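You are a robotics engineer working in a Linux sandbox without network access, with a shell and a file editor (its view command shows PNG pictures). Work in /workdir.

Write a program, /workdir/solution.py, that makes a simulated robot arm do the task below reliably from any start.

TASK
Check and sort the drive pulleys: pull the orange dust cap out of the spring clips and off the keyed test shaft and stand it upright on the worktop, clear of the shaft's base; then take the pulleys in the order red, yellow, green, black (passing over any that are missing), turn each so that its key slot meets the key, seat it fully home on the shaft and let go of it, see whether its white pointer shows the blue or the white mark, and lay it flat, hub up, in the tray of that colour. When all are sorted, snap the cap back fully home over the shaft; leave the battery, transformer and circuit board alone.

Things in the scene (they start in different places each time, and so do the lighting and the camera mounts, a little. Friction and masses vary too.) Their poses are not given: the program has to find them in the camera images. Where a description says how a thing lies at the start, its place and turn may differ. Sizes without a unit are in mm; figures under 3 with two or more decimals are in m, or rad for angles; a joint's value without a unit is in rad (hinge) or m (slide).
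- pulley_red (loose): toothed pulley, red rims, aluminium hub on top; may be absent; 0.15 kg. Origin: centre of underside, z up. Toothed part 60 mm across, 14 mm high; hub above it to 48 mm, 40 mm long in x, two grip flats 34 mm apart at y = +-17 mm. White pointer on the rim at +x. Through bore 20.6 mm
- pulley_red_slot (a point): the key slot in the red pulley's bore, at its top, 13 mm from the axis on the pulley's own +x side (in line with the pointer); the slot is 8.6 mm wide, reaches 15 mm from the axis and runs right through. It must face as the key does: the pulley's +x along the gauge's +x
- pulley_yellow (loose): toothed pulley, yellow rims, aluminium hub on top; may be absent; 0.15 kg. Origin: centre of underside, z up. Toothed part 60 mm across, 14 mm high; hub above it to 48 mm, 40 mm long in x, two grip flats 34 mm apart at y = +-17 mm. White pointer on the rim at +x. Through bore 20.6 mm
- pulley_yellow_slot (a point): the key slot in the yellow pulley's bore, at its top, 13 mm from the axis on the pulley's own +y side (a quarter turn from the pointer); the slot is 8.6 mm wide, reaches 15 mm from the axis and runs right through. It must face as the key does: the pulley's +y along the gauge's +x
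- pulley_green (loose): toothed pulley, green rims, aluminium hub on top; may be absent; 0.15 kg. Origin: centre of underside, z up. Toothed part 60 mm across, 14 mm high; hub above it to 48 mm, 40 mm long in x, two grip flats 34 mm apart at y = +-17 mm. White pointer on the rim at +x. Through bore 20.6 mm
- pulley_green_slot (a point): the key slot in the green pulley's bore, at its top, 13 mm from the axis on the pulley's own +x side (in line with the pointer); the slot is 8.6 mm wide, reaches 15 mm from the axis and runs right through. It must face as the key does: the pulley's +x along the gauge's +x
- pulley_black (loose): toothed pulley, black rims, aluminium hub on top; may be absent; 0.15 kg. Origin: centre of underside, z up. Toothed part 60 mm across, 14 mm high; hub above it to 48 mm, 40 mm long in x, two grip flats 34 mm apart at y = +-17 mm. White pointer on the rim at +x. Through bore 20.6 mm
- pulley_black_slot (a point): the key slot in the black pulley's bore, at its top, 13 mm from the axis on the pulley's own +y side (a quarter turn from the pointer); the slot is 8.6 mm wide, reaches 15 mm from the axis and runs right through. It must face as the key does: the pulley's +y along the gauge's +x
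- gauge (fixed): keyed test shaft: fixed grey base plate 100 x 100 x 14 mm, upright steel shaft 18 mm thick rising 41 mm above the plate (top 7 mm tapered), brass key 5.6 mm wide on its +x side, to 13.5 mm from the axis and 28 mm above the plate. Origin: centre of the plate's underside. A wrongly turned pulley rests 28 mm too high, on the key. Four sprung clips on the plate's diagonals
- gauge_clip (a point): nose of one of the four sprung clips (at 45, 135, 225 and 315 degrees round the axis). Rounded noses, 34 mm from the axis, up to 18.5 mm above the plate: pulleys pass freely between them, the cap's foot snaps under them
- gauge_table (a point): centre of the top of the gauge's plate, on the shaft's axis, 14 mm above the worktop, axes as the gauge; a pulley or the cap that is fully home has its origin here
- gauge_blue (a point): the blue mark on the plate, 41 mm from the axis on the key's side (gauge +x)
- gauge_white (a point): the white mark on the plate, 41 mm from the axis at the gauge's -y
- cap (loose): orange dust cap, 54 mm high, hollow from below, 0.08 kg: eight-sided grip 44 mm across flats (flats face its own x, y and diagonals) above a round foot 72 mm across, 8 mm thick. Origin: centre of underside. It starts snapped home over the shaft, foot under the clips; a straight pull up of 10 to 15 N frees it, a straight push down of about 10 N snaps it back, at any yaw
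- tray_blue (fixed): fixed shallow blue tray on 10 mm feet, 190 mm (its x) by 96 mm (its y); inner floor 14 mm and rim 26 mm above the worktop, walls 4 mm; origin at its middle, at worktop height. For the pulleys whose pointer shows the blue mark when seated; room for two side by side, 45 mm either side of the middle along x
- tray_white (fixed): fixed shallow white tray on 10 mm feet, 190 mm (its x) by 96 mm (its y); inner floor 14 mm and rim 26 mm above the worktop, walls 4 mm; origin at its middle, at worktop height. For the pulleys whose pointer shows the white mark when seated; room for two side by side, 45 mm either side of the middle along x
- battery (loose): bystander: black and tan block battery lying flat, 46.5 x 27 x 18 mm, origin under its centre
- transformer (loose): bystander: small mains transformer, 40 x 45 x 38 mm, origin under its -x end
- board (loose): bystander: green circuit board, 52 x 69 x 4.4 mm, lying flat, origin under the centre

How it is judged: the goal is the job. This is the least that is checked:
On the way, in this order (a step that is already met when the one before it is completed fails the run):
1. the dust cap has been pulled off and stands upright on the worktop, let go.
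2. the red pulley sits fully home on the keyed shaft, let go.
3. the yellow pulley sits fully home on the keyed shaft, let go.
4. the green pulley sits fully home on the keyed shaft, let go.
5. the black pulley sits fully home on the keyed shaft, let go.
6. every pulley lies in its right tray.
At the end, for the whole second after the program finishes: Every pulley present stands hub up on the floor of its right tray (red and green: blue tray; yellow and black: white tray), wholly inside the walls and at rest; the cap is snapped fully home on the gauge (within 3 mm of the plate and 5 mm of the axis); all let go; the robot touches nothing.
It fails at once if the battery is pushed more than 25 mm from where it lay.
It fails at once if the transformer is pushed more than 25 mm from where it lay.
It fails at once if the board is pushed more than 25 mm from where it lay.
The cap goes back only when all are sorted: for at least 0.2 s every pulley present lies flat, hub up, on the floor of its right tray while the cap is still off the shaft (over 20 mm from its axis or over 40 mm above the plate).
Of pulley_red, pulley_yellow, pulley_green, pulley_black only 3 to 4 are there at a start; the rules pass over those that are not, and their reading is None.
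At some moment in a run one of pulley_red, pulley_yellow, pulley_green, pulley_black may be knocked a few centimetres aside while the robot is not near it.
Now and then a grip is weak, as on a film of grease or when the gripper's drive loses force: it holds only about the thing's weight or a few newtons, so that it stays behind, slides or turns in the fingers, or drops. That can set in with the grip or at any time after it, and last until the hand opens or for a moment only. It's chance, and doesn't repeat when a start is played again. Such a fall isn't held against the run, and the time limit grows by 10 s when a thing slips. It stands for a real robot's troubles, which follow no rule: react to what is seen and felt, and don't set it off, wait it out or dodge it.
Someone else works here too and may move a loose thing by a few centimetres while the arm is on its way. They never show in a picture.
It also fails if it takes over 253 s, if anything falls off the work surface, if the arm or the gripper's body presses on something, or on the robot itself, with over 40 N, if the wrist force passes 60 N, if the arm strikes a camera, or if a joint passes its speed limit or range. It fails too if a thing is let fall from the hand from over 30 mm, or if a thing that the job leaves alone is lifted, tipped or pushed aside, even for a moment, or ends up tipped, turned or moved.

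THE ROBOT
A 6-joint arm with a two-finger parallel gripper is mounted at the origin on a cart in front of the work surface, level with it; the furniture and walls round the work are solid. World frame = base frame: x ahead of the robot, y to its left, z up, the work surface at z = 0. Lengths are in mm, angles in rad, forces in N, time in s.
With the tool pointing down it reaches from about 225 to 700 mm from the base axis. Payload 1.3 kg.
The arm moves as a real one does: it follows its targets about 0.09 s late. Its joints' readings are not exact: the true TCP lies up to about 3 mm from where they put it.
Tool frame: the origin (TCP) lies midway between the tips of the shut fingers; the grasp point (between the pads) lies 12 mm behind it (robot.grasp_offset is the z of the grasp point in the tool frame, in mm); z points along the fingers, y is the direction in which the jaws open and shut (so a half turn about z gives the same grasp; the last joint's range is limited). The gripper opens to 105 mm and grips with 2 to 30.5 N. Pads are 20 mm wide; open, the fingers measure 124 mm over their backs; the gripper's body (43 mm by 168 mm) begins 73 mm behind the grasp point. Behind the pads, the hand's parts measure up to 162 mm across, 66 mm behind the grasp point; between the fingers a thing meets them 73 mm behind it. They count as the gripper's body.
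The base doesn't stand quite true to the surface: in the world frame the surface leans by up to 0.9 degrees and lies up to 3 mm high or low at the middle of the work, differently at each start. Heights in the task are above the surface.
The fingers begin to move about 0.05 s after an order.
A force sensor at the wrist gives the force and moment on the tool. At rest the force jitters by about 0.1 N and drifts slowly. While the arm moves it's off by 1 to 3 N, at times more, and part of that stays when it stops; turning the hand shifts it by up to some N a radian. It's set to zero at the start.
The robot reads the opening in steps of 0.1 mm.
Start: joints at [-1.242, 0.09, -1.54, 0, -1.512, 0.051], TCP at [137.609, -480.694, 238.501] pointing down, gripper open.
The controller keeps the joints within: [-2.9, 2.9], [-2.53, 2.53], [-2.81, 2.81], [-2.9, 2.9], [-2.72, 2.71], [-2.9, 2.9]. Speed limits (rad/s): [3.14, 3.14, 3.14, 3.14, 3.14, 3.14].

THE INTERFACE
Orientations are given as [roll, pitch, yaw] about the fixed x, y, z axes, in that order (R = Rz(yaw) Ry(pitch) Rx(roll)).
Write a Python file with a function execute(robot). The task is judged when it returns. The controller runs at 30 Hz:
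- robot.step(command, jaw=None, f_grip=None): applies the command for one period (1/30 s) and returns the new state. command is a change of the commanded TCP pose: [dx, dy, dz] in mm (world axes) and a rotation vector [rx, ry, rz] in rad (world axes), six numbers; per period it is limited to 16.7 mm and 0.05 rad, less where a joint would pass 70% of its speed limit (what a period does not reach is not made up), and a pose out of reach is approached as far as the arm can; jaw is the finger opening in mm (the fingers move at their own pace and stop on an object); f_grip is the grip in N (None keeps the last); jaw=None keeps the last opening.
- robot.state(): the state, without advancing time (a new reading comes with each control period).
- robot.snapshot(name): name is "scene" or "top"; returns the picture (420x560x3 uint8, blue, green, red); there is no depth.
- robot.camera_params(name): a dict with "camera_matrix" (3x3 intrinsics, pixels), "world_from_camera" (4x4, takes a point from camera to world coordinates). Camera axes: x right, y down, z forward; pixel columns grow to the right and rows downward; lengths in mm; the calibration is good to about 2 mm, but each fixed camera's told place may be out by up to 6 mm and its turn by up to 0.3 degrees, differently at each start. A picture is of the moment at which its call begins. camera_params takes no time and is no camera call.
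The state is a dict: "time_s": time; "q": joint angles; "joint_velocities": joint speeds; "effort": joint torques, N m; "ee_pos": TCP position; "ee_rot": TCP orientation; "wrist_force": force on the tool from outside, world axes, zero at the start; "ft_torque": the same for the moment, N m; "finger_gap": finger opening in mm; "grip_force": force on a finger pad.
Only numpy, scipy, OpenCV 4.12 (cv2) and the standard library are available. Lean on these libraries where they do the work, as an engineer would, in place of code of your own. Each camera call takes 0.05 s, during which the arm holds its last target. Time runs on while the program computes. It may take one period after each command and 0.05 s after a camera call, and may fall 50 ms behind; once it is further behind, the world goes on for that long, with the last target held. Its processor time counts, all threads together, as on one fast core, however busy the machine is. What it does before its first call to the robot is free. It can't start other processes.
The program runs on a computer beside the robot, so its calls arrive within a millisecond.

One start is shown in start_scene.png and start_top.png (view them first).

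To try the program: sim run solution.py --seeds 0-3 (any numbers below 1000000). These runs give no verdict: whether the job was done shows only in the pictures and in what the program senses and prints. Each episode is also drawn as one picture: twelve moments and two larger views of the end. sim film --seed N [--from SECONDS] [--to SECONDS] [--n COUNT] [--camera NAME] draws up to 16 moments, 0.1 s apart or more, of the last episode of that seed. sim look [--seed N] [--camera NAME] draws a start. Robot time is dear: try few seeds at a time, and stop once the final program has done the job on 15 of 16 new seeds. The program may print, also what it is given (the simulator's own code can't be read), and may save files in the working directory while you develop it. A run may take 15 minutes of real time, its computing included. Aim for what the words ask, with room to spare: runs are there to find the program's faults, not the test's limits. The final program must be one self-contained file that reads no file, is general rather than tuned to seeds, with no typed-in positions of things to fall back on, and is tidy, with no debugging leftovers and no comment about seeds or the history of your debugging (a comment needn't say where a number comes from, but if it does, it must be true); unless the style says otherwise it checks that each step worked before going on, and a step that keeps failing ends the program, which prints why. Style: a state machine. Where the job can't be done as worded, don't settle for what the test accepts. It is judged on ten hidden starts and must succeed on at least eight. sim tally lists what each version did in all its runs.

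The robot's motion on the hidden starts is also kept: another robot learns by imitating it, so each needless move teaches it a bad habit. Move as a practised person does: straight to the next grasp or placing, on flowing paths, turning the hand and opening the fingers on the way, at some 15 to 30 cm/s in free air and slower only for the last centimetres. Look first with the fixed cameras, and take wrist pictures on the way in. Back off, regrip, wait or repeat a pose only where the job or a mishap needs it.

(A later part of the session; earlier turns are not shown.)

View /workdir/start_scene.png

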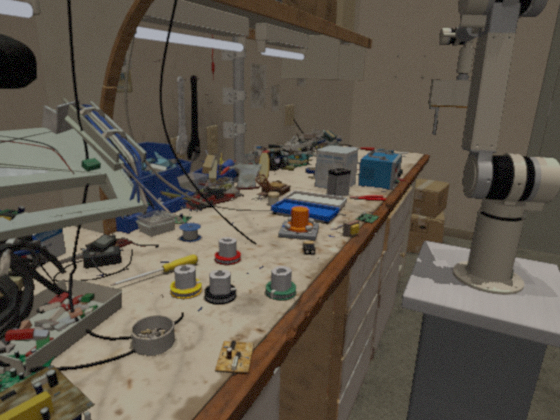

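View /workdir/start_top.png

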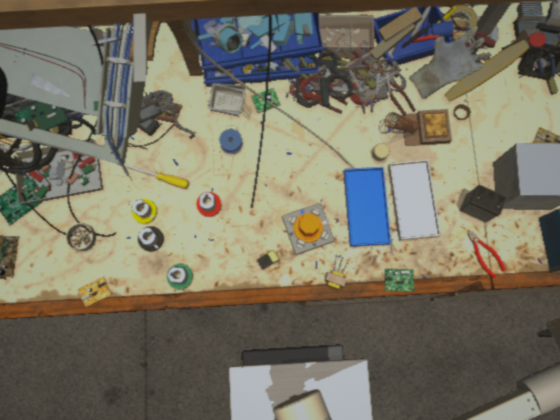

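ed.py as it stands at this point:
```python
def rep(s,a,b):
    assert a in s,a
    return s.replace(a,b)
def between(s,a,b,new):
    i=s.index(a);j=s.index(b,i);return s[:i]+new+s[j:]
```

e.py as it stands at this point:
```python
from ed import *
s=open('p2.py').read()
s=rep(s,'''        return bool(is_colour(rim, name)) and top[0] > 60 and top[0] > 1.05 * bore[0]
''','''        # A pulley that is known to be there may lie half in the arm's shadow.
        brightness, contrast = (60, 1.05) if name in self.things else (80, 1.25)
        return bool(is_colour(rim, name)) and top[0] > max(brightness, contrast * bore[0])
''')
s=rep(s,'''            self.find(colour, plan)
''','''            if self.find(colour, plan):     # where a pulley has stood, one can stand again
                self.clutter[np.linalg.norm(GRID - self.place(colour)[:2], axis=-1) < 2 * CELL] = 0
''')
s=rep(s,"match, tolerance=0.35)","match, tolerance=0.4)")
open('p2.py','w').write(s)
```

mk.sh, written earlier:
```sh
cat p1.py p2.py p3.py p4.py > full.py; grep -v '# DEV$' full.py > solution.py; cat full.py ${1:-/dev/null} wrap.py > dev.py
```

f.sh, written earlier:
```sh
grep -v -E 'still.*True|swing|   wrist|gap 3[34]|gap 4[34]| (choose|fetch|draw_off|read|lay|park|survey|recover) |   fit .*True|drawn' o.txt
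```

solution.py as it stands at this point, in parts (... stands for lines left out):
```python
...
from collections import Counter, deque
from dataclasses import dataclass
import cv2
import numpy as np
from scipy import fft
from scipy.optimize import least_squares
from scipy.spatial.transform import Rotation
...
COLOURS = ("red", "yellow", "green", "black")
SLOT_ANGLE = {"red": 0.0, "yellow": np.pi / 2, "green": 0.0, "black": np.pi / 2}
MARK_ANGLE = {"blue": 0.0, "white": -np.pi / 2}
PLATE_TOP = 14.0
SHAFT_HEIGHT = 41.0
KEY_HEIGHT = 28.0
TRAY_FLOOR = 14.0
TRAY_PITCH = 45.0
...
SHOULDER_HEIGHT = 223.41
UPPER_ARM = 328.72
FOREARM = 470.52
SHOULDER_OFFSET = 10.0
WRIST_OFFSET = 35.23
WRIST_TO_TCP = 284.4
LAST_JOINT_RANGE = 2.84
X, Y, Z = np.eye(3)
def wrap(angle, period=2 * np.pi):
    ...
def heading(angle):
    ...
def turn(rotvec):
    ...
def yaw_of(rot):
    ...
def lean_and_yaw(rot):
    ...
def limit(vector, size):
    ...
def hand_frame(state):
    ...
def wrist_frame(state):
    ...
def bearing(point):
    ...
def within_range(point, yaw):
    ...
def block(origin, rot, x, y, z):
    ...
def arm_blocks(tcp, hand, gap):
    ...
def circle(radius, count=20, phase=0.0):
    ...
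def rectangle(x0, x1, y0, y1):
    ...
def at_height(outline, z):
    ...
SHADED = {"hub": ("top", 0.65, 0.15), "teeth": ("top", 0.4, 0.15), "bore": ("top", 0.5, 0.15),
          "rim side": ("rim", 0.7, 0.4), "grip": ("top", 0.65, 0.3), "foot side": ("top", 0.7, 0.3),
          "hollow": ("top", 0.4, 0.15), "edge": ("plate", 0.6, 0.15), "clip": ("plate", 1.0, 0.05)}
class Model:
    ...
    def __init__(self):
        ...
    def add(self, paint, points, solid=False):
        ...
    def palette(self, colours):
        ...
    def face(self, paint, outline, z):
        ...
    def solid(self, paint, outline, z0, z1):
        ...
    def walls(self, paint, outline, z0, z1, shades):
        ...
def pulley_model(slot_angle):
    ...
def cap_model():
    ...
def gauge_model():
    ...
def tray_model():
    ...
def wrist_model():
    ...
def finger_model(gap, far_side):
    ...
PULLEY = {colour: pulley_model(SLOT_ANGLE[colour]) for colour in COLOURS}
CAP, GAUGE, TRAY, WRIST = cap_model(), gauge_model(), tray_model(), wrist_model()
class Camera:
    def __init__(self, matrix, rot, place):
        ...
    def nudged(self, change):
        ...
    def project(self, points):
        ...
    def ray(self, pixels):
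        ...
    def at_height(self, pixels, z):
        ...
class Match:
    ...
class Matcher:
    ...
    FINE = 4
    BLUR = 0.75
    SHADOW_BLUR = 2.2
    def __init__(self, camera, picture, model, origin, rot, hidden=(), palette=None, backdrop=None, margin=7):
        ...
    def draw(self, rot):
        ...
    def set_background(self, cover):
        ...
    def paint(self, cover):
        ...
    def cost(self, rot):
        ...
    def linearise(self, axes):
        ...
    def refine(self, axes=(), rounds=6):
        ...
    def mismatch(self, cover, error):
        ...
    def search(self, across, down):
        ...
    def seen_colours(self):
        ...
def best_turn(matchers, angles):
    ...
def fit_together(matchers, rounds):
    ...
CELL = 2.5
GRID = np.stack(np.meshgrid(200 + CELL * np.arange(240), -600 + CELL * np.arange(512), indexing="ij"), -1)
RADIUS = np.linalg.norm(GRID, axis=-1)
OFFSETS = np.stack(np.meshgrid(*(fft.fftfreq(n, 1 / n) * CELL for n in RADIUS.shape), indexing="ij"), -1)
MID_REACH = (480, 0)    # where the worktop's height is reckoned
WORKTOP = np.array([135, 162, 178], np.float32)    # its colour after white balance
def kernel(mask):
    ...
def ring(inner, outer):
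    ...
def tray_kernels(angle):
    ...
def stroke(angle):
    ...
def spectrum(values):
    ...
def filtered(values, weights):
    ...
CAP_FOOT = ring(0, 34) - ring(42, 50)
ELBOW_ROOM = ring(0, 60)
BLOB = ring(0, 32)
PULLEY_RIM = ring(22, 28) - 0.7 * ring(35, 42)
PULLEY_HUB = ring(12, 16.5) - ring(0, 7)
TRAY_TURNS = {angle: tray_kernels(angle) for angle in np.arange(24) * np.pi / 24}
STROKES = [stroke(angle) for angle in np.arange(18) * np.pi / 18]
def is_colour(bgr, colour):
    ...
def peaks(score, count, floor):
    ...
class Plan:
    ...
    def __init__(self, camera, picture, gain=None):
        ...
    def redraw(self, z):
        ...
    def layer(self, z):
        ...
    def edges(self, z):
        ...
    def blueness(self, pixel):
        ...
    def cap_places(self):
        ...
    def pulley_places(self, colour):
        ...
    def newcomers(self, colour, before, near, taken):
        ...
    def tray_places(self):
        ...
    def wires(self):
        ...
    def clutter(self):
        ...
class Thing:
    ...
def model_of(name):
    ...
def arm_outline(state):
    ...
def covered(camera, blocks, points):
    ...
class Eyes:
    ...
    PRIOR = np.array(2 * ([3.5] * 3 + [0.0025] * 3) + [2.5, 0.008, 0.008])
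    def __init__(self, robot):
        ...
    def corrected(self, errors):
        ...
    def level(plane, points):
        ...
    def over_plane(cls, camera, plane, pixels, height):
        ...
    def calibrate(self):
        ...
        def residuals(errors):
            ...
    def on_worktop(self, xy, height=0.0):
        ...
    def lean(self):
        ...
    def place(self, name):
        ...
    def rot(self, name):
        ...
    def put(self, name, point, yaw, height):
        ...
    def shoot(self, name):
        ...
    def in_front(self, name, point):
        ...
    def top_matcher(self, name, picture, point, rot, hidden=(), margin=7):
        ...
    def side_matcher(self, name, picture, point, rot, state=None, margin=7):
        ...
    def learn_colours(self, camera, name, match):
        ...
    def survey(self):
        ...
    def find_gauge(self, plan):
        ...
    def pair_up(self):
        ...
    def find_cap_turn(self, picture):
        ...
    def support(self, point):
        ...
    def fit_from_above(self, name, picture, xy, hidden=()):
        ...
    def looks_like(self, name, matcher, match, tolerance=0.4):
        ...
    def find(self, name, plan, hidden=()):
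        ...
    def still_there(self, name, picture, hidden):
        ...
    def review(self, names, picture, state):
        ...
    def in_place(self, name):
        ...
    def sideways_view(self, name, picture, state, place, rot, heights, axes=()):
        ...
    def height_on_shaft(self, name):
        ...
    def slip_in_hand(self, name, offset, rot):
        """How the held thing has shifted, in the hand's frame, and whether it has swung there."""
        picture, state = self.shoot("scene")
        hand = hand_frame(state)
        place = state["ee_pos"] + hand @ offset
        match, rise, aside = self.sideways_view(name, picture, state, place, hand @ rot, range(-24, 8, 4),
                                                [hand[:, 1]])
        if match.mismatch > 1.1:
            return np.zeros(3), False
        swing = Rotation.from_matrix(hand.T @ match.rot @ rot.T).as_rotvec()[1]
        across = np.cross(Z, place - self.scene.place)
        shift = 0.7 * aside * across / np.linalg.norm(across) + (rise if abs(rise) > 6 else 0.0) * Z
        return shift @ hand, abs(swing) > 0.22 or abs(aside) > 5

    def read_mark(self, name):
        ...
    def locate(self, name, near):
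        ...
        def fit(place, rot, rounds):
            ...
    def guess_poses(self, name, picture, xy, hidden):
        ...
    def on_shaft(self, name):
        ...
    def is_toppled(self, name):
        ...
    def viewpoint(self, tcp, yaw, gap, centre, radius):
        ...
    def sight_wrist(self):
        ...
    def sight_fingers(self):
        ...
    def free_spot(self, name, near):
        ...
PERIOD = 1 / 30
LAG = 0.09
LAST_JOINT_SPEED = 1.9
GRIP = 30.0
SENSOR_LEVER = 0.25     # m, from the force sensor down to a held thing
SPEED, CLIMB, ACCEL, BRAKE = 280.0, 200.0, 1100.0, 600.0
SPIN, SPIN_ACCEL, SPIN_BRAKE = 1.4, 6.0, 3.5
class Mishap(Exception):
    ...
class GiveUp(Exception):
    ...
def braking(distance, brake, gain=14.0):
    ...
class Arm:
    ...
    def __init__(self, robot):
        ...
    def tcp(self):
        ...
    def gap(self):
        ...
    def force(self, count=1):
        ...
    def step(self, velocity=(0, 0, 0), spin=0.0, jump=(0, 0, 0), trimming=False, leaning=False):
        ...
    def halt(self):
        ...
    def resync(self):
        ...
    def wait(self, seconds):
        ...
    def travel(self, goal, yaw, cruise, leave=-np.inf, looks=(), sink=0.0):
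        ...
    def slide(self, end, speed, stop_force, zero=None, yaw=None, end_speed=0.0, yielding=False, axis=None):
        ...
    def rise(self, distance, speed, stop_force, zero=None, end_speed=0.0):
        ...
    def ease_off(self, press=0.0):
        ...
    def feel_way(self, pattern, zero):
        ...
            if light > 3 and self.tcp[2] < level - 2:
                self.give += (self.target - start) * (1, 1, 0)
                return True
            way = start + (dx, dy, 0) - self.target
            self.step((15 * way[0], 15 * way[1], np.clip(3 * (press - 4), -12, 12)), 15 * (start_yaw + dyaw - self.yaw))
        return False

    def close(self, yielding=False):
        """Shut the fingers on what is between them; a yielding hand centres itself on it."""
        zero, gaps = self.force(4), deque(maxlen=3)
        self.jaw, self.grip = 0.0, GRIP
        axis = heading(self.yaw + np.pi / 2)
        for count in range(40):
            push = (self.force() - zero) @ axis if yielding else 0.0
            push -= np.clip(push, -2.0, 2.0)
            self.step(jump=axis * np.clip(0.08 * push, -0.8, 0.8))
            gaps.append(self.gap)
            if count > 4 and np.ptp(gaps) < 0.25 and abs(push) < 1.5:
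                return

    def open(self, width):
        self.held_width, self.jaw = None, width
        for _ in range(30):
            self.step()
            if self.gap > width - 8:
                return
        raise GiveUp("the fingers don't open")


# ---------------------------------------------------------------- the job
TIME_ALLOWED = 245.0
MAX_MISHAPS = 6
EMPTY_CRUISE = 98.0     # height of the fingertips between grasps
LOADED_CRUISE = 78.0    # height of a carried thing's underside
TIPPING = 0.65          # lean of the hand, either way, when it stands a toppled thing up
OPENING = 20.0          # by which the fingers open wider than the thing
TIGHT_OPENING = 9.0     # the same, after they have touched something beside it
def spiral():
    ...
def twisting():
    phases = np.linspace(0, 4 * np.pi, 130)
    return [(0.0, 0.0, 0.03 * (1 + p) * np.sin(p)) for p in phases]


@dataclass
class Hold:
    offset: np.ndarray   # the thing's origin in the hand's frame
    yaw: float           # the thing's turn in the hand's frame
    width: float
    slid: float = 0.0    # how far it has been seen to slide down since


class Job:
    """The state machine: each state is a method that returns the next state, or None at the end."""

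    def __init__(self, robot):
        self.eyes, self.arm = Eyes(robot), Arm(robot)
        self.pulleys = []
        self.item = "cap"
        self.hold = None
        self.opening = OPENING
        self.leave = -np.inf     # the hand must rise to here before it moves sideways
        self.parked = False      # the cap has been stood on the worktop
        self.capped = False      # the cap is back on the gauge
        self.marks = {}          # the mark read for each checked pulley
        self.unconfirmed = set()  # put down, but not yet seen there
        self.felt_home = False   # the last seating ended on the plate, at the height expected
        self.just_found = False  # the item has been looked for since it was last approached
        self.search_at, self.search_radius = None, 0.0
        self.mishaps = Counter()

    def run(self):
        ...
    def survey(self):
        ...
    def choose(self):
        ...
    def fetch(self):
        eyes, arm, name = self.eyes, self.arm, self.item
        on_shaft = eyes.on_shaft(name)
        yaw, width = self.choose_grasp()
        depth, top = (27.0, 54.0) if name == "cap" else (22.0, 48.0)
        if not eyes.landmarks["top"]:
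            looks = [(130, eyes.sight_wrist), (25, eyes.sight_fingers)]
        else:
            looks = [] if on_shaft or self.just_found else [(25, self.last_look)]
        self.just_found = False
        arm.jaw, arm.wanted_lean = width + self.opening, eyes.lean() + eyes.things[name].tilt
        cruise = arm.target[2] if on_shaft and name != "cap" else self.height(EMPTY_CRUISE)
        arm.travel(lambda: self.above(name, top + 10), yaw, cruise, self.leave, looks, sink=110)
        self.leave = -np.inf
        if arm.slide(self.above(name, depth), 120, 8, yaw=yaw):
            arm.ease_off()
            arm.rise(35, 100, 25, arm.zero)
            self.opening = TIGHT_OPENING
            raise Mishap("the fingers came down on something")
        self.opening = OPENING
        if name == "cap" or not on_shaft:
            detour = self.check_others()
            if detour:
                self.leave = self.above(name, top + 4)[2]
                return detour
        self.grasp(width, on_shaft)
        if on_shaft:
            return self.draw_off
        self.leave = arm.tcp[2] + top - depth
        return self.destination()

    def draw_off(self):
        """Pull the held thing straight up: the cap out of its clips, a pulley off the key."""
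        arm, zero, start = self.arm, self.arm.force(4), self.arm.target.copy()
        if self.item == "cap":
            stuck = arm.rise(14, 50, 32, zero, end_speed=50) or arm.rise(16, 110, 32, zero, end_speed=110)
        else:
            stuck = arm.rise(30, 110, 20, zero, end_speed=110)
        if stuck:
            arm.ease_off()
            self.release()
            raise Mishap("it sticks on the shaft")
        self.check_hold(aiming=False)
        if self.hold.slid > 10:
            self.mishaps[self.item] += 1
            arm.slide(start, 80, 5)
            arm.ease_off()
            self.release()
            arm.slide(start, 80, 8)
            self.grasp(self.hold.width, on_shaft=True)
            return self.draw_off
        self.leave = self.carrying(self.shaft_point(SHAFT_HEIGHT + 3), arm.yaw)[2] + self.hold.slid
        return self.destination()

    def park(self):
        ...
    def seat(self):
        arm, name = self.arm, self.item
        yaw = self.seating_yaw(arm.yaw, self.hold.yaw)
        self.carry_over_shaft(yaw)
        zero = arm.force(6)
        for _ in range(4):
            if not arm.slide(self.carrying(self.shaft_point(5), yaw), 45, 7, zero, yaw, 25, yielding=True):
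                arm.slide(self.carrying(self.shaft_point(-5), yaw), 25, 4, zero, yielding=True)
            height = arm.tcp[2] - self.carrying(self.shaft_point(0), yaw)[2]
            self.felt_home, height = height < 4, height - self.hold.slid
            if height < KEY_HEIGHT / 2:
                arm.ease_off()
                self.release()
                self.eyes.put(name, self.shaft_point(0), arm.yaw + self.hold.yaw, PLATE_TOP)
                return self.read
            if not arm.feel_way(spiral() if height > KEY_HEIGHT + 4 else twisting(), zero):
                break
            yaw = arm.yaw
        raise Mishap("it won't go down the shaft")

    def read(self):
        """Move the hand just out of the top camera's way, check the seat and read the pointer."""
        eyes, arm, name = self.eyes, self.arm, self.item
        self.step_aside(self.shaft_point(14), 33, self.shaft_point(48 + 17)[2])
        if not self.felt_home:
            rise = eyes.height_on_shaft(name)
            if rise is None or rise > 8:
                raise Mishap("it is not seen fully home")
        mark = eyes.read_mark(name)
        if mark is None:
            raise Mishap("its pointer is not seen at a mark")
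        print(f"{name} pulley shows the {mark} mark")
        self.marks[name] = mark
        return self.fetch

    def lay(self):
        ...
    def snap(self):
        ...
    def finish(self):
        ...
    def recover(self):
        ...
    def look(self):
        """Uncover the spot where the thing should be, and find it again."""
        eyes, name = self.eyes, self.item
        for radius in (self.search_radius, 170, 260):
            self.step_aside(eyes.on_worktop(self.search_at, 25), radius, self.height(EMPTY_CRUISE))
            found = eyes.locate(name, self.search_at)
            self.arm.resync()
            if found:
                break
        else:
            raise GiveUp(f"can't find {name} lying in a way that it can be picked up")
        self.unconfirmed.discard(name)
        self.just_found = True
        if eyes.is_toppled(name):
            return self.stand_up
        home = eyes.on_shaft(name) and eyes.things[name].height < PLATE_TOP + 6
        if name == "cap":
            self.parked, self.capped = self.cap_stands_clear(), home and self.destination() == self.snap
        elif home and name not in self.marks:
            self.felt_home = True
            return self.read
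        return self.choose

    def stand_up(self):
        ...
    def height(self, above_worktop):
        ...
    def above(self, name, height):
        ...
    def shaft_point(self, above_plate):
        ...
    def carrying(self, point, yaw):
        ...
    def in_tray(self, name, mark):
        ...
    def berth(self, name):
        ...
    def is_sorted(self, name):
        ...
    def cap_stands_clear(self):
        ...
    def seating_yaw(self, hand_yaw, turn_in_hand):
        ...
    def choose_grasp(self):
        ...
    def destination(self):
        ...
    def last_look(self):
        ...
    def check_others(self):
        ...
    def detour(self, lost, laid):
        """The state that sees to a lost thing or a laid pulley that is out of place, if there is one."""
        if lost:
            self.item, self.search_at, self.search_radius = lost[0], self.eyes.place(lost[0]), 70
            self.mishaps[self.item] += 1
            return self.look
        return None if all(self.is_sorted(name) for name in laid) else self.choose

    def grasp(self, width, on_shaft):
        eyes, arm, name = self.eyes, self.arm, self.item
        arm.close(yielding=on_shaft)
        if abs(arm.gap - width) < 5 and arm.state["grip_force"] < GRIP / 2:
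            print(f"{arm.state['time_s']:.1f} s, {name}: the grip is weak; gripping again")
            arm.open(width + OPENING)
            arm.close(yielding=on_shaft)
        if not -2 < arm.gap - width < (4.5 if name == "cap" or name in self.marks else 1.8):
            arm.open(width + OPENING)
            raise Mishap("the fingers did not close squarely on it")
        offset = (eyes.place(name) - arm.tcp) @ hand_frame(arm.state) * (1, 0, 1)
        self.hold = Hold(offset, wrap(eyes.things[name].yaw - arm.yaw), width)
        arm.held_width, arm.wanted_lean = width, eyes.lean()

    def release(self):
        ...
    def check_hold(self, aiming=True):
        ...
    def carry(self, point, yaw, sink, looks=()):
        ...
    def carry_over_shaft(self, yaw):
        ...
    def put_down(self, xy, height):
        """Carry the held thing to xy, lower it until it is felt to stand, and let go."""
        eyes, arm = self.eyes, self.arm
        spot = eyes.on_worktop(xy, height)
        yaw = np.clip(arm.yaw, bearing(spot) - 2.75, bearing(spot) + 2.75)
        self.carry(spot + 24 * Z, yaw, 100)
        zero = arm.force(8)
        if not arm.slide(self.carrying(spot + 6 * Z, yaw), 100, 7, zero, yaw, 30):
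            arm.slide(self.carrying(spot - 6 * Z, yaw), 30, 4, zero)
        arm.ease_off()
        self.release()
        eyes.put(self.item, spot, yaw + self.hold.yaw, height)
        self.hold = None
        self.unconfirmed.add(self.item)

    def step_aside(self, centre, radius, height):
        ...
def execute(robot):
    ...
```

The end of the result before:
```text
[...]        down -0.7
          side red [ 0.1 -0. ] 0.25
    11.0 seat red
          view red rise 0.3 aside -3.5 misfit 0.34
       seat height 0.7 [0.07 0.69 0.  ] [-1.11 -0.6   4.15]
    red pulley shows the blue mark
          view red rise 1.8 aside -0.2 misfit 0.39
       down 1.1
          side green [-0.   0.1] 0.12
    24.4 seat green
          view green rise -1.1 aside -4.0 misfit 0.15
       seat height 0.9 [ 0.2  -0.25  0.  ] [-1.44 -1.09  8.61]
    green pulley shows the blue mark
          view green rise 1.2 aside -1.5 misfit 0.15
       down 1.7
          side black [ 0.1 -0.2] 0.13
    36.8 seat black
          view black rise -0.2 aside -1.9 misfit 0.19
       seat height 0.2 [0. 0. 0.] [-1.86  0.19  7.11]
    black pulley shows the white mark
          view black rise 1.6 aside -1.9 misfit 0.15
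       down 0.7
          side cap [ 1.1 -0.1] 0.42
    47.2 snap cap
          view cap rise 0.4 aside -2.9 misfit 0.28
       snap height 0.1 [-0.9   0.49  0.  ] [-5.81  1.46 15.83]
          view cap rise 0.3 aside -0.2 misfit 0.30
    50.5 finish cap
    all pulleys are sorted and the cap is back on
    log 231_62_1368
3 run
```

```bash
cd /workdir; cat > e.py <<'E'
from ed import *
s=open('p2.py').read()
s=rep(s,"abs(aside) > 5\n","abs(aside) > 6.5\n")
open('p2.py','w').write(s)
s=open('p4.py').read()
s=between(s,"        self.leave = -np.inf     # the hand","        self.search_at, self.search_radius = None",'''        self.leave = -np.inf        # the hand must rise to here before it moves sideways
        self.parked = False         # the cap has been stood on the worktop
        self.capped = False         # the cap is back on the gauge
        self.marks = {}             # the mark read for each checked pulley
        self.unconfirmed = set()    # put down, but not yet seen there
        self.felt_home = False      # the last seating ended on the plate, at the height expected
        self.just_found = False     # the item has been looked for since it was last approached
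''')
s=rep(s,'''    """The state machine: each state is a method that returns the next state, or None at the end."""
''','''    """The state machine: each state is a method that returns the next state, or None at the end.

    cap off:      survey, fetch, draw_off, park
    each pulley:  choose, fetch, seat, read, fetch, draw_off, lay
    cap on:       choose, fetch, snap, finish
    after a Mishap: recover, look, stand_up if the thing has toppled, and on from choose
    """
''')
s=rep(s,'''    cap off:      survey, fetch, draw_off, park
    each pulley:  choose, fetch, seat, read, fetch, draw_off, lay
    cap on:       choose, fetch, snap, finish
''','''    cap off:        survey, fetch, draw_off, park
    each pulley:    choose, fetch, seat, read, fetch, draw_off, lay
    cap on:         choose, fetch, snap, finish
''')
open('p4.py','w').write(s)
E
python3 e.py; sh mk.sh; python3 -m pyflakes solution.py 2>&1 | head; awk 'length>120{print FILENAME": "FNR": "length}' solution.py; grep -n -i -E 'DEV|seed|debug|open\(.*["'"'"']' solution.py; grep -n 'print(' solution.py; wc -l solution.py
python3 - <<'E'
import ast,re
s=open('/workdir/solution.py').read();t=ast.parse(s)
for n in ast.walk(t):
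    if isinstance(n,(ast.FunctionDef,ast.ClassDef)) and len(re.findall(r'\b'+n.name+r'\b',s))<2: print('unused def',n.name)
    if isinstance(n,ast.FunctionDef):
        st={x.id for x in ast.walk(n) if isinstance(x,ast.Name) and isinstance(x.ctx,ast.Store)}|{a.arg for a in n.args.args};ld={x.id for x in ast.walk(n) if isinstance(x,ast.Name) and isinstance(x.ctx,ast.Load)}
        if st-ld-{'_','self'}: print(n.name,st-ld)
for w in set(re.findall(r'\b[A-Z_]{3,}\b',s))|set(re.findall(r'self\.(\w+)',s)):
    if len(re.findall(r'\b'+w+r'\b',s))<2: print('once',w)
E
grep -n -B3 -A1 '^# -----' solution.py | head -80
```

```bash
cd /workdir; sim run solution.py --seeds 100-103; ls -t pics | head
```

```text
solution.py:1417:15: local variable 'arm' is assigned to but never used
1312:                print(f"{self.arm.state['time_s']:.1f} s, {self.item}: {mishap}")
1426:        print(f"{name} pulley shows the {mark} mark")
1463:            print("all pulleys are sorted and the cap is back on")
1644:            print(f"{arm.state['time_s']:.1f} s, {name}: the grip is weak; gripping again")
1663:            print(f"{self.arm.state['time_s']:.1f} s, {self.item}: slid {self.hold.slid:.0f} mm down the fingers")
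1708:        print(f"stopped: {reason}")
1708 solution.py
unused def execute
read {'arm'}
once CC_STAT_AREA
once TCP
once MORPH_BLACKHAT
once ZYZ
once MORPH_ELLIPSE
16-
17-cv2.setNumThreads(1)
18-
19:# ---------------------------------------------------------------- the task's things
20-
--
27-TRAY_FLOOR = 14.0
28-TRAY_PITCH = 45.0
29-
30:# ---------------------------------------------------------------- the arm's geometry
31-
--
113-            block(*wrist, (-FOREARM, 0), (-26, 26), (-26, 26))]
114-
115-
116:# ---------------------------------------------------------------- solid models
117-
--
261-CAP, GAUGE, TRAY, WRIST = cap_model(), gauge_model(), tray_model(), wrist_model()
262-
263-
264:# ---------------------------------------------------------------- cameras and model fitting
265-
--
454-    return place, rot, matches
455-
456-
457:# ---------------------------------------------------------------- finding things from above
458-
--
612-        return 700 * filtered(odd, ELBOW_ROOM) + 6 * (65 - room).clip(0) + 20 * (48 - room).clip(0)
613-
614-
615:# ---------------------------------------------------------------- what the cameras know
616-
--
1041-        return GRID[np.unravel_index(cost.argmin(), cost.shape)]
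1042-
1043-
1044:# ---------------------------------------------------------------- moving the arm
1045-
--
1245-        raise GiveUp("the fingers don't open")
1246-
1247-
1248:# ---------------------------------------------------------------- the job
1249-
```

```text
seed 100: ran (65.28 s, 0.25 s of it while the program computed)
  peaks (forces smoothed over 0.04 s; joint_speed as a share of its limit): {'wrist_N': 20.08, 'joint_speed': 0.59}; upsets: ['pulley_black knocked at 7.3 s']
  printed:
    4.2 s, cap: slid 24 mm down the fingers
    4.2 s, cap: it slipped out of the fingers
    red pulley shows the blue mark
    yellow pulley shows the white mark
    green pulley shows the blue mark
    black pulley shows the white mark
    all pulleys are sorted and the cap is back on
seed 101: ran (73.25 s, 0.62 s of it while the program computed)
  peaks (forces smoothed over 0.04 s; joint_speed as a share of its limit): {'wrist_N': 53.09, 'joint_speed': 0.57}; upsets: ['pulley_red knocked at 28.2 s']
  printed:
    4.7 s, cap: slid 11 mm down the fingers
    6.3 s, cap: the fingers did not close squarely on it
    6.5 s, cap: the hand met something on its way
    red pulley shows the blue mark
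    yellow pulley shows the white mark
    green pulley shows the blue mark
    black pulley shows the white mark
    all pulleys are sorted and the cap is back on
seed 102: ran (48.73 s, 0.37 s of it while the program computed)
  peaks (forces smoothed over 0.04 s; joint_speed as a share of its limit): {'wrist_N': 15.24, 'joint_speed': 0.52}; upsets: ['pulley_red was moved 26 mm at 7.4 s', 'pulley_green knocked at 9.7 s']
  printed:
    8.2 s, red: it is no longer where it was
    red pulley shows the blue mark
    green pulley shows the blue mark
    black pulley shows the white mark
    all pulleys are sorted and the cap is back on
seed 103: ran (71.61 s, 0.36 s of it while the program computed)
  peaks (forces smoothed over 0.04 s; joint_speed as a share of its limit): {'wrist_N': 20.11, 'joint_speed': 0.54}; upsets: ['pulley_red was moved 18 mm at 10.3 s', 'pulley_green knocked at 21.0 s']
  printed:
    4.1 s, cap: slid 25 mm down the fingers
    4.2 s, cap: it slipped out of the fingers
    11.0 s, red: it is no longer where it was
    14.1 s, red: it slipped out of the fingers
    red pulley shows the blue mark
    yellow pulley shows the white mark
    green pulley shows the blue mark
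    black pulley shows the white mark
    all pulleys are sorted and the cap is back on
seed 100 drawn, picture: /workdir/pics/film_75_100.png
seed 101 drawn, picture: /workdir/pics/film_75_101.png
seed 102 drawn, picture: /workdir/pics/film_75_102.png
seed 103 drawn, picture: /workdir/pics/film_75_103.png
4 run
film_75_103.png
film_75_102.png
film_75_101.png
film_75_100.png
film_71_25.png
film_71_23.png
film_71_20.png
b.png
a.png
film_38_25.png
```

```bash
cd /workdir; sim film --seed 101 --from 3.6 --to 8.1 --n 16 --camera scene; sim film --help | head -20
```

View /workdir/pics/film_75_101.png

```text
picture: /workdir/pics/part_2_101.png
usage: sim film [-h] [--seed SEED] [--from START] [--to STOP] [--n N]
                [--camera CAMERA]

options:
  -h, --help       show this help message and exit
  --seed SEED
  --from START
  --to STOP
  --n N
  --camera CAMERA
```

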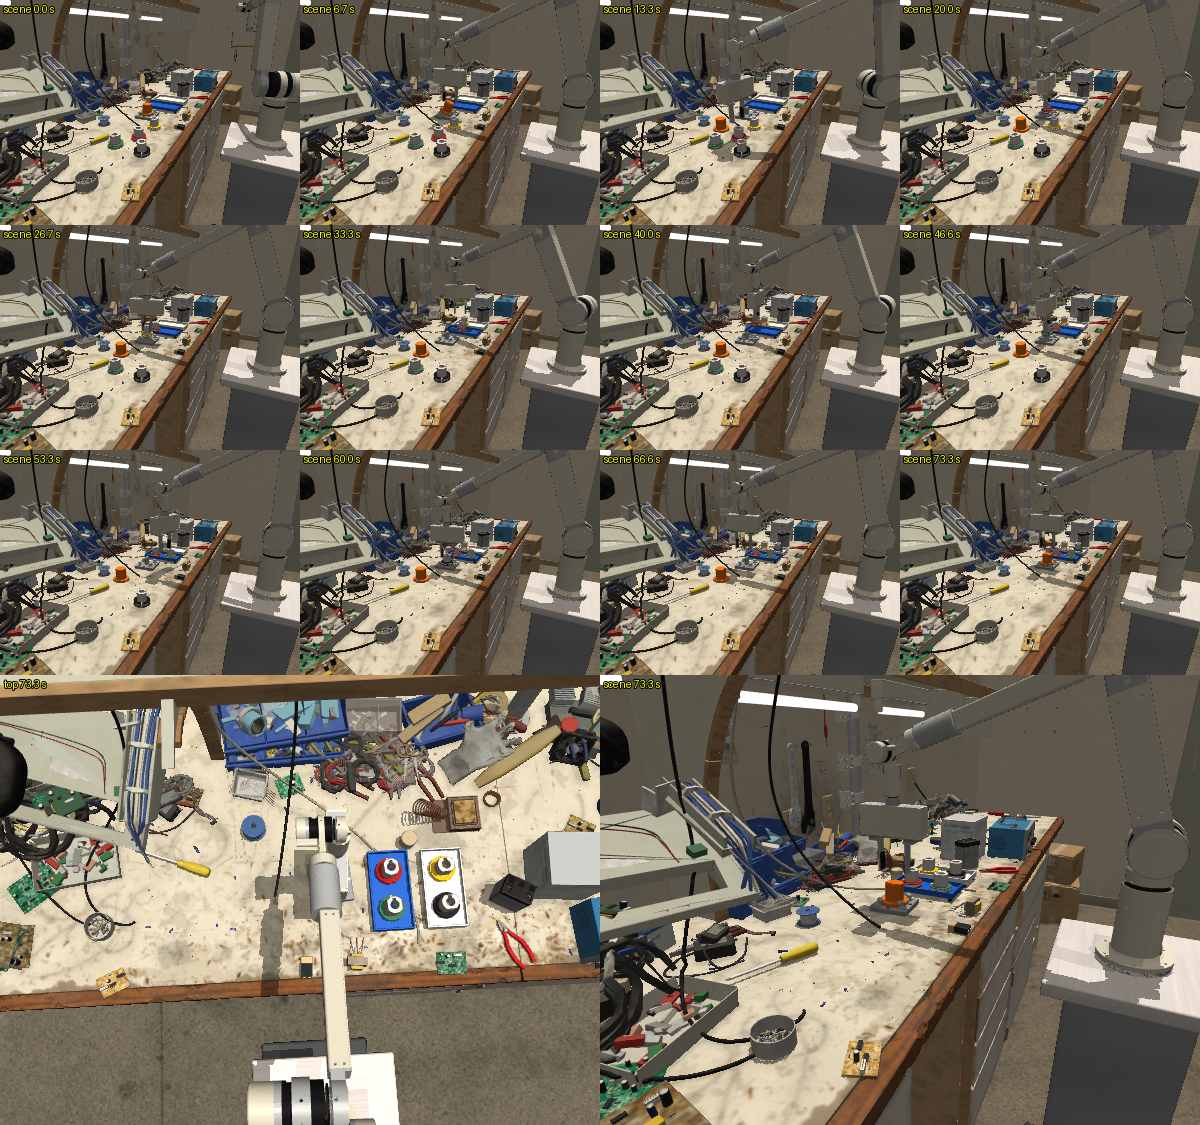

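View /workdir/pics/part_2_101.png

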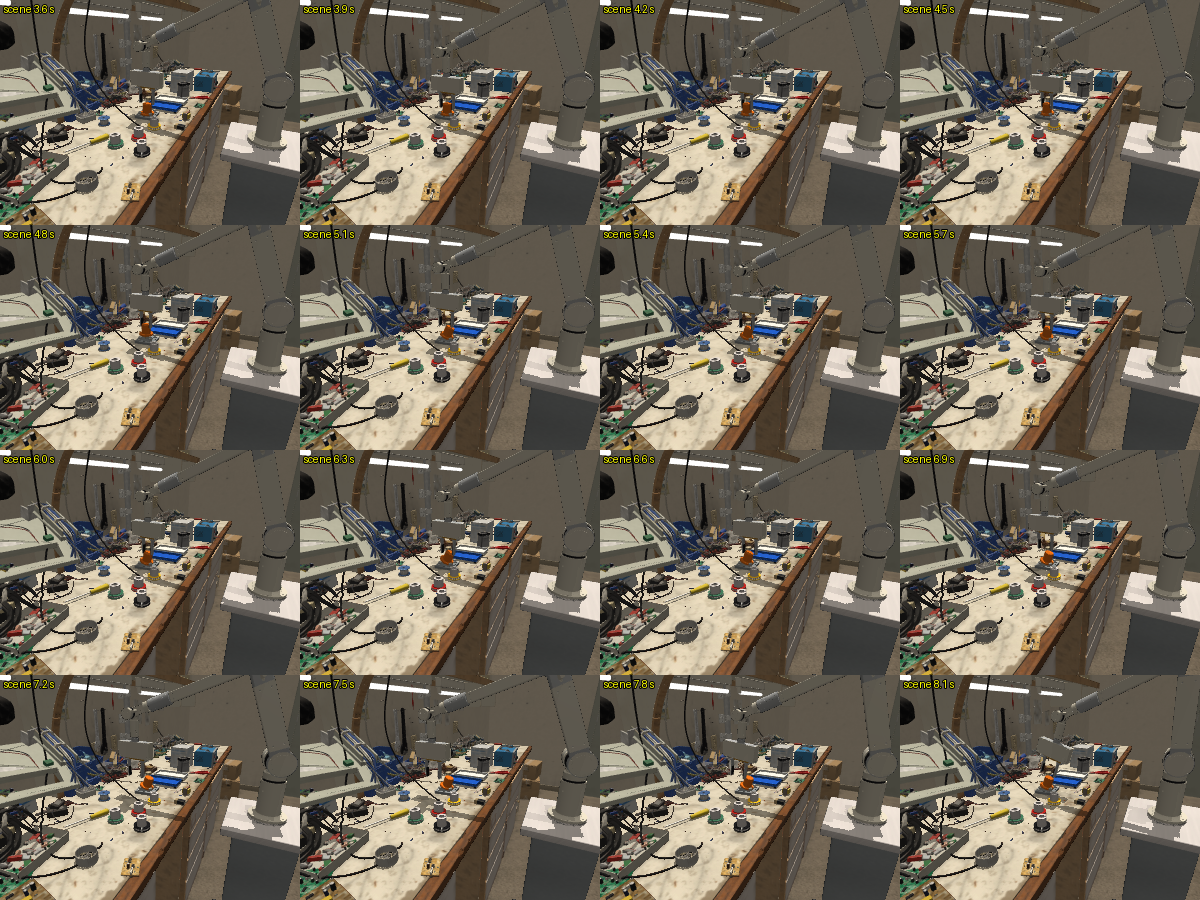

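```bash
cd /workdir; python3 -c "
import cv2,numpy as np
im=cv2.imread('pics/part_2_101.png');o=[cv2.resize(im[r*225+75:r*225+130,c*300+122:c*300+177],None,fx=7,fy=7,interpolation=cv2.INTER_CUBIC) for r in range(4) for c in range(4)]
cv2.imwrite('pics/a.png',np.vstack([np.hstack(o[i:i+4]) for i in range(0,16,4)]))"; cat wrap.py; cat inj*.py | head -60; ls
```

View /workdir/pics/a.png

```text

_execute = execute
def execute(robot):
    import pickle, os
    np.set_printoptions(precision=2, suppress=True, linewidth=170)
    log, shots = [], []
    class W:
        grasp_offset = robot.grasp_offset
        state = staticmethod(robot.state); camera_params = staticmethod(robot.camera_params)
        def step(self, c, jaw=None, f_grip=None):
            s = robot.step(c, jaw=jaw, f_grip=f_grip); log.append((np.array(c), jaw, s)); return s
        def snapshot(self, n):
            s = robot.state(); im = robot.snapshot(n); shots.append((n, s, im)); return im
    try:
        _execute(W())
    finally:
        os.makedirs('/workdir/L', exist_ok=True)
        cp = {n: robot.camera_params(n) for n in ('top', 'scene')}
        key = '%.0f_%.0f_%.0f' % tuple(cp['top']['world_from_camera'][:3, 3])
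        print('log', key)
        pickle.dump((log, shots, cp), open('/workdir/L/%s.pkl' % key, 'wb'))
# test harness: lets go of the held thing part-way through chosen carries
PLAN = {('red', 'seat'): 130, ('yellow', 'seat'): 28, ('yellow', 'lay'): 48, ('green', 'lay'): 60, ('black', 'seat'): 60, ('red','lay'): 95}
_carry = Job.carry
def carry(self, point, yaw, sink, looks=()):
    key = (self.item, 'lay' if self.item in self.marks else 'seat')
    if key in PLAN:
        def drop():
            self.arm.jaw = 50; print('   INJECT', key); held, self.arm.held_width = self.arm.held_width, None
            for _ in range(7): self.arm.step(self.arm.velocity * .9, self.arm.spin)
            self.arm.jaw = 0; raise Mishap('dropped on purpose')
        looks = [(PLAN.pop(key), drop)]
    _carry(self, point, yaw, sink, looks)
Job.carry = carry
# test harness: wrong aim, an end grasp, and a dropped cap
ERR = {'red': ((7, 0, 0), 0), 'yellow': ((0, 0, 0), .28), 'black': ((-4, 4, 0), -.2)}
_over = Job.carry_over_shaft
def over(self, yaw):
    _over(self, yaw)
    if self.item in ERR: self.hold.offset = self.hold.offset + ERR[self.item][0]; ERR[self.item] = ((0,0,0), 0)
Job.carry_over_shaft = over
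_grasp = Job.grasp
def grasp(self, w, o):
    _grasp(self, w, o)
    if self.item in ERR: self.hold.yaw += ERR[self.item][1]
Job.grasp = grasp
_cg = Job.choose_grasp
def cg(self):
    yaw, w = _cg(self)
    if self.item == 'green' and 'green' not in self.marks and w == 34:
        th = self.eyes.things['green'].yaw
        for y in (yaw + np.pi / 2, yaw - np.pi / 2):
            if within_range(self.eyes.place('green'), y) and self.seating_yaw(y, th - y) is not None: return y, 37.
    return yaw, w
Job.choose_grasp = cg
PLAN = {0: 95, 1: 40}
_carry = Job.carry
def carry(self, point, yaw, sink, looks=()):
    key = int(bool(self.marks))
    if self.item == 'cap' and key in PLAN:
        def drop():
            self.arm.jaw = 60; print('   INJECT', key); self.arm.held_width = None
            for _ in range(7): self.arm.step(self.arm.velocity * .9, self.arm.spin)
            self.arm.jaw = 0; raise Mishap('dropped on purpose')
        looks = [(PLAN.pop(key), drop)]
    _carry(self, point, yaw, sink, looks)
Job.carry = carry
C
L
d
dev.py
dev2.py
e.py
ed.py
f.sh
full.py
inj.py
inj2.py
k.pkl
mk.sh
o.txt
p1.py
p2.py
p3.py
p4.py
pics
pl.py
pr
probe.py
probe2.py
rec.py
sh.py
solution.py
start_scene.png
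start_top.png
t1.py
t10.py
t11.py
t2.py
t3.py
t4.py
t5.py
t6.py
t7.py
t8.py
t9.py
u.py
v.py
wrap.py
x.py
```

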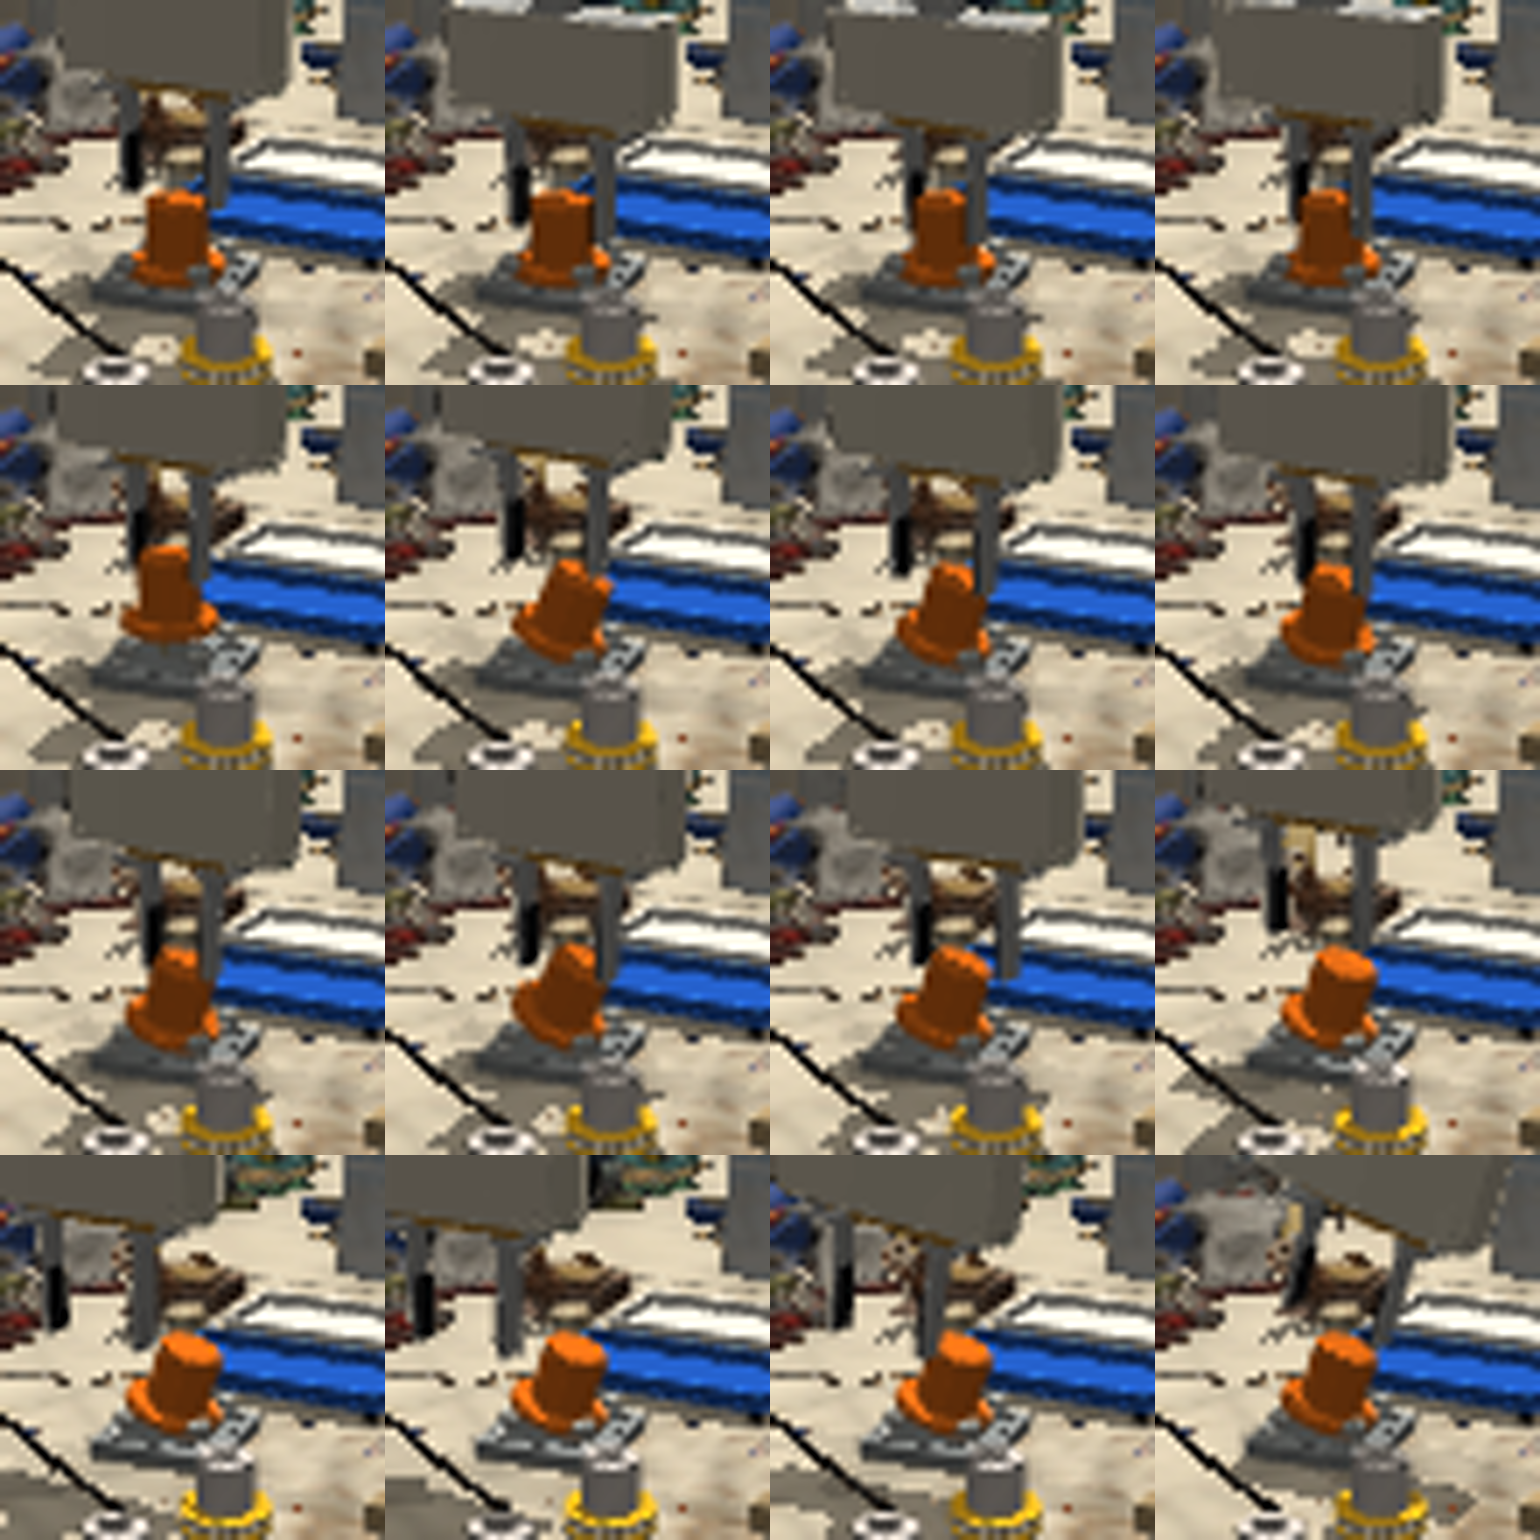

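```bash
cd /workdir; cat > e.py <<'E'
from ed import *
s=open('p4.py').read()
s=rep(s,"        eyes, arm, name = self.eyes, self.arm, self.item\n        self.step_aside(self.shaft_point(14)","        eyes, name = self.eyes, self.item\n        self.step_aside(self.shaft_point(14)")
s=rep(s,'''        if arm.slide(self.above(name, depth), 120, 8, yaw=yaw):
            arm.ease_off()
            arm.rise(35, 100, 25, arm.zero)
            self.opening = TIGHT_OPENING
            raise Mishap("the fingers came down on something")
        self.opening = OPENING
''','''        self.straddle(self.above(name, depth), yaw, 120)
''')
s=rep(s,'''            arm.slide(start, 80, 5)
            arm.ease_off()
            self.release()
            arm.slide(start, 80, 8)
            self.grasp''','''            arm.give = np.zeros(3)
            arm.slide(start, 40, 18 if self.item == "cap" else 5, zero, yielding=True)
            arm.ease_off()
            self.release()
            self.straddle(start, arm.yaw, 60)
            self.grasp''')
s=rep(s,'''        """Pull the held thing straight up: the cap out of its clips, a pulley off the key."""
''','''        """Pull the held thing straight up: the cap out of its clips, a pulley off the key.

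        If it has slid far down the fingers, it is put back home and gripped afresh.
        """
''')
s=rep(s,'''    def grasp(self, width, on_shaft):''','''    def straddle(self, point, yaw, speed):
        """Lower the open fingers round the thing."""
        arm = self.arm
        if arm.slide(point, speed, 8, yaw=yaw):
            arm.ease_off()
            arm.rise(35, 100, 25, arm.zero)
            self.opening = TIGHT_OPENING
            raise Mishap("the fingers came down on something")
        self.opening = OPENING

    def grasp(self, width, on_shaft):''')
s=rep(s,"spot - 6 * Z","spot - 10 * Z")
s=rep(s,"self.shaft_point(-5)","self.shaft_point(-8)")
open('p4.py','w').write(s)
s=open('p3.py').read()
s=between(s,"    def close(self","    def open(self",'''    def close(self, yielding=False):
        """Shut the fingers on what is between them; a yielding hand centres itself on it."""
        zero, gaps, before = self.force(4), deque(maxlen=3), self.jaw
        self.jaw, self.grip = 0.0, GRIP
        axis = heading(self.yaw + np.pi / 2)
        for count in range(40):
            felt = self.force() - zero
            if np.linalg.norm(felt) > 36:
                self.open(before)
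                raise Mishap("it jams as the fingers close")
            push = felt @ axis if yielding else 0.0
            push, lift = push - np.clip(push, -2.0, 2.0), max(felt[2] - 8, 0.0)
            self.step(jump=limit(0.08 * (push * axis + lift * Z), 0.8))
            gaps.append(self.gap)
            if count > 4 and np.ptp(gaps) < 0.25 and abs(push) < 1.5:
                return

''')
open('p3.py','w').write(s)
E
python3 e.py; cat > inj3.py <<'E'
# test harness: a low grip force during part of a pull; ends after the first pulley is laid
PLAN = {'cap': [9, 30], 'red': [30]}
_draw = Job.draw_off
def draw_off(self):
    if PLAN.get(self.item):
        n = PLAN[self.item].pop(0); arm = self.arm; z0 = arm.target[2]; step = arm.step
        arm.grip = 2.0; arm.wait(.2)
        def st(*a, **k):
            if arm.target[2] - z0 > (n if n < 20 else 22): arm.grip = GRIP; arm.step = step
            step(*a, **k)
        arm.step = st; print('   INJECT', self.item, n)
    return _draw(self)
Job.draw_off = draw_off
_lay = Job.lay
def lay(self):
    _lay(self)
Job.lay = lay
E
sh mk.sh inj3.py; python3 -m pyflakes solution.py; sim run dev.py --seeds 101 > o.txt; cat o.txt
```

```text
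seed 101: ran (18.32 s, 0.29 s of it while the program computed)
  peaks (forces smoothed over 0.04 s; joint_speed as a share of its limit): {'wrist_N': 10.68, 'joint_speed': 0.41}
  printed:
    0.0 survey cap
          blueness [ 0.47 -0.01 -0.01 -0.02]
          gauge 0.09
          fit red [472.5 190. ] 0.06 True
          fit yellow [457.5  67.5] 0.10 True
          fit green [525. 275.] 0.05 True
          fit black [407.5 280. ] 0.03 True
    0.0 fetch cap
          wrist [-1.91  0.17] 0.25
          fingers [-1.18 -1.37] 0.13
          wrist [ 0.09 -0.92] 0.23
       gap 43.9 29.93162276688963
    3.9 draw_off cap
       INJECT cap 9
          view cap rise -1.0 aside -1.0 misfit 0.41
          swing 0.01
    4.6 park cap
       down 3.4
    6.6 choose cap
          still red 0.11 0.53 0.01 True
    6.6 fetch red
          side red [ 0.2 -0.1] 0.3
          wrist [-0.   -0.51] 0.24
          still cap 0.05 0.32 0.00 True
       gap 33.9 29.932485222816467
    9.1 seat red
          view red rise 2.6 aside -1.1 misfit 0.72
          swing -0.01
       seat height -0.2 [0. 0. 0.] [-0.52  0.23  6.21]
    12.4 read red
          read red [ 0.06 -0.65] 0.09 angle 0.07 True
    red pulley shows the blue mark
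    13.3 fetch red
       gap 33.9 29.993637800216675
    14.7 draw_off red
       INJECT red 30
          view red rise 2.4 aside -1.4 misfit 0.61
          swing -0.01
    15.2 lay red
       down 1.0
    log 194_64_1369
seed 101 drawn, picture: /workdir/pics/film_76_101.png
1 run
```

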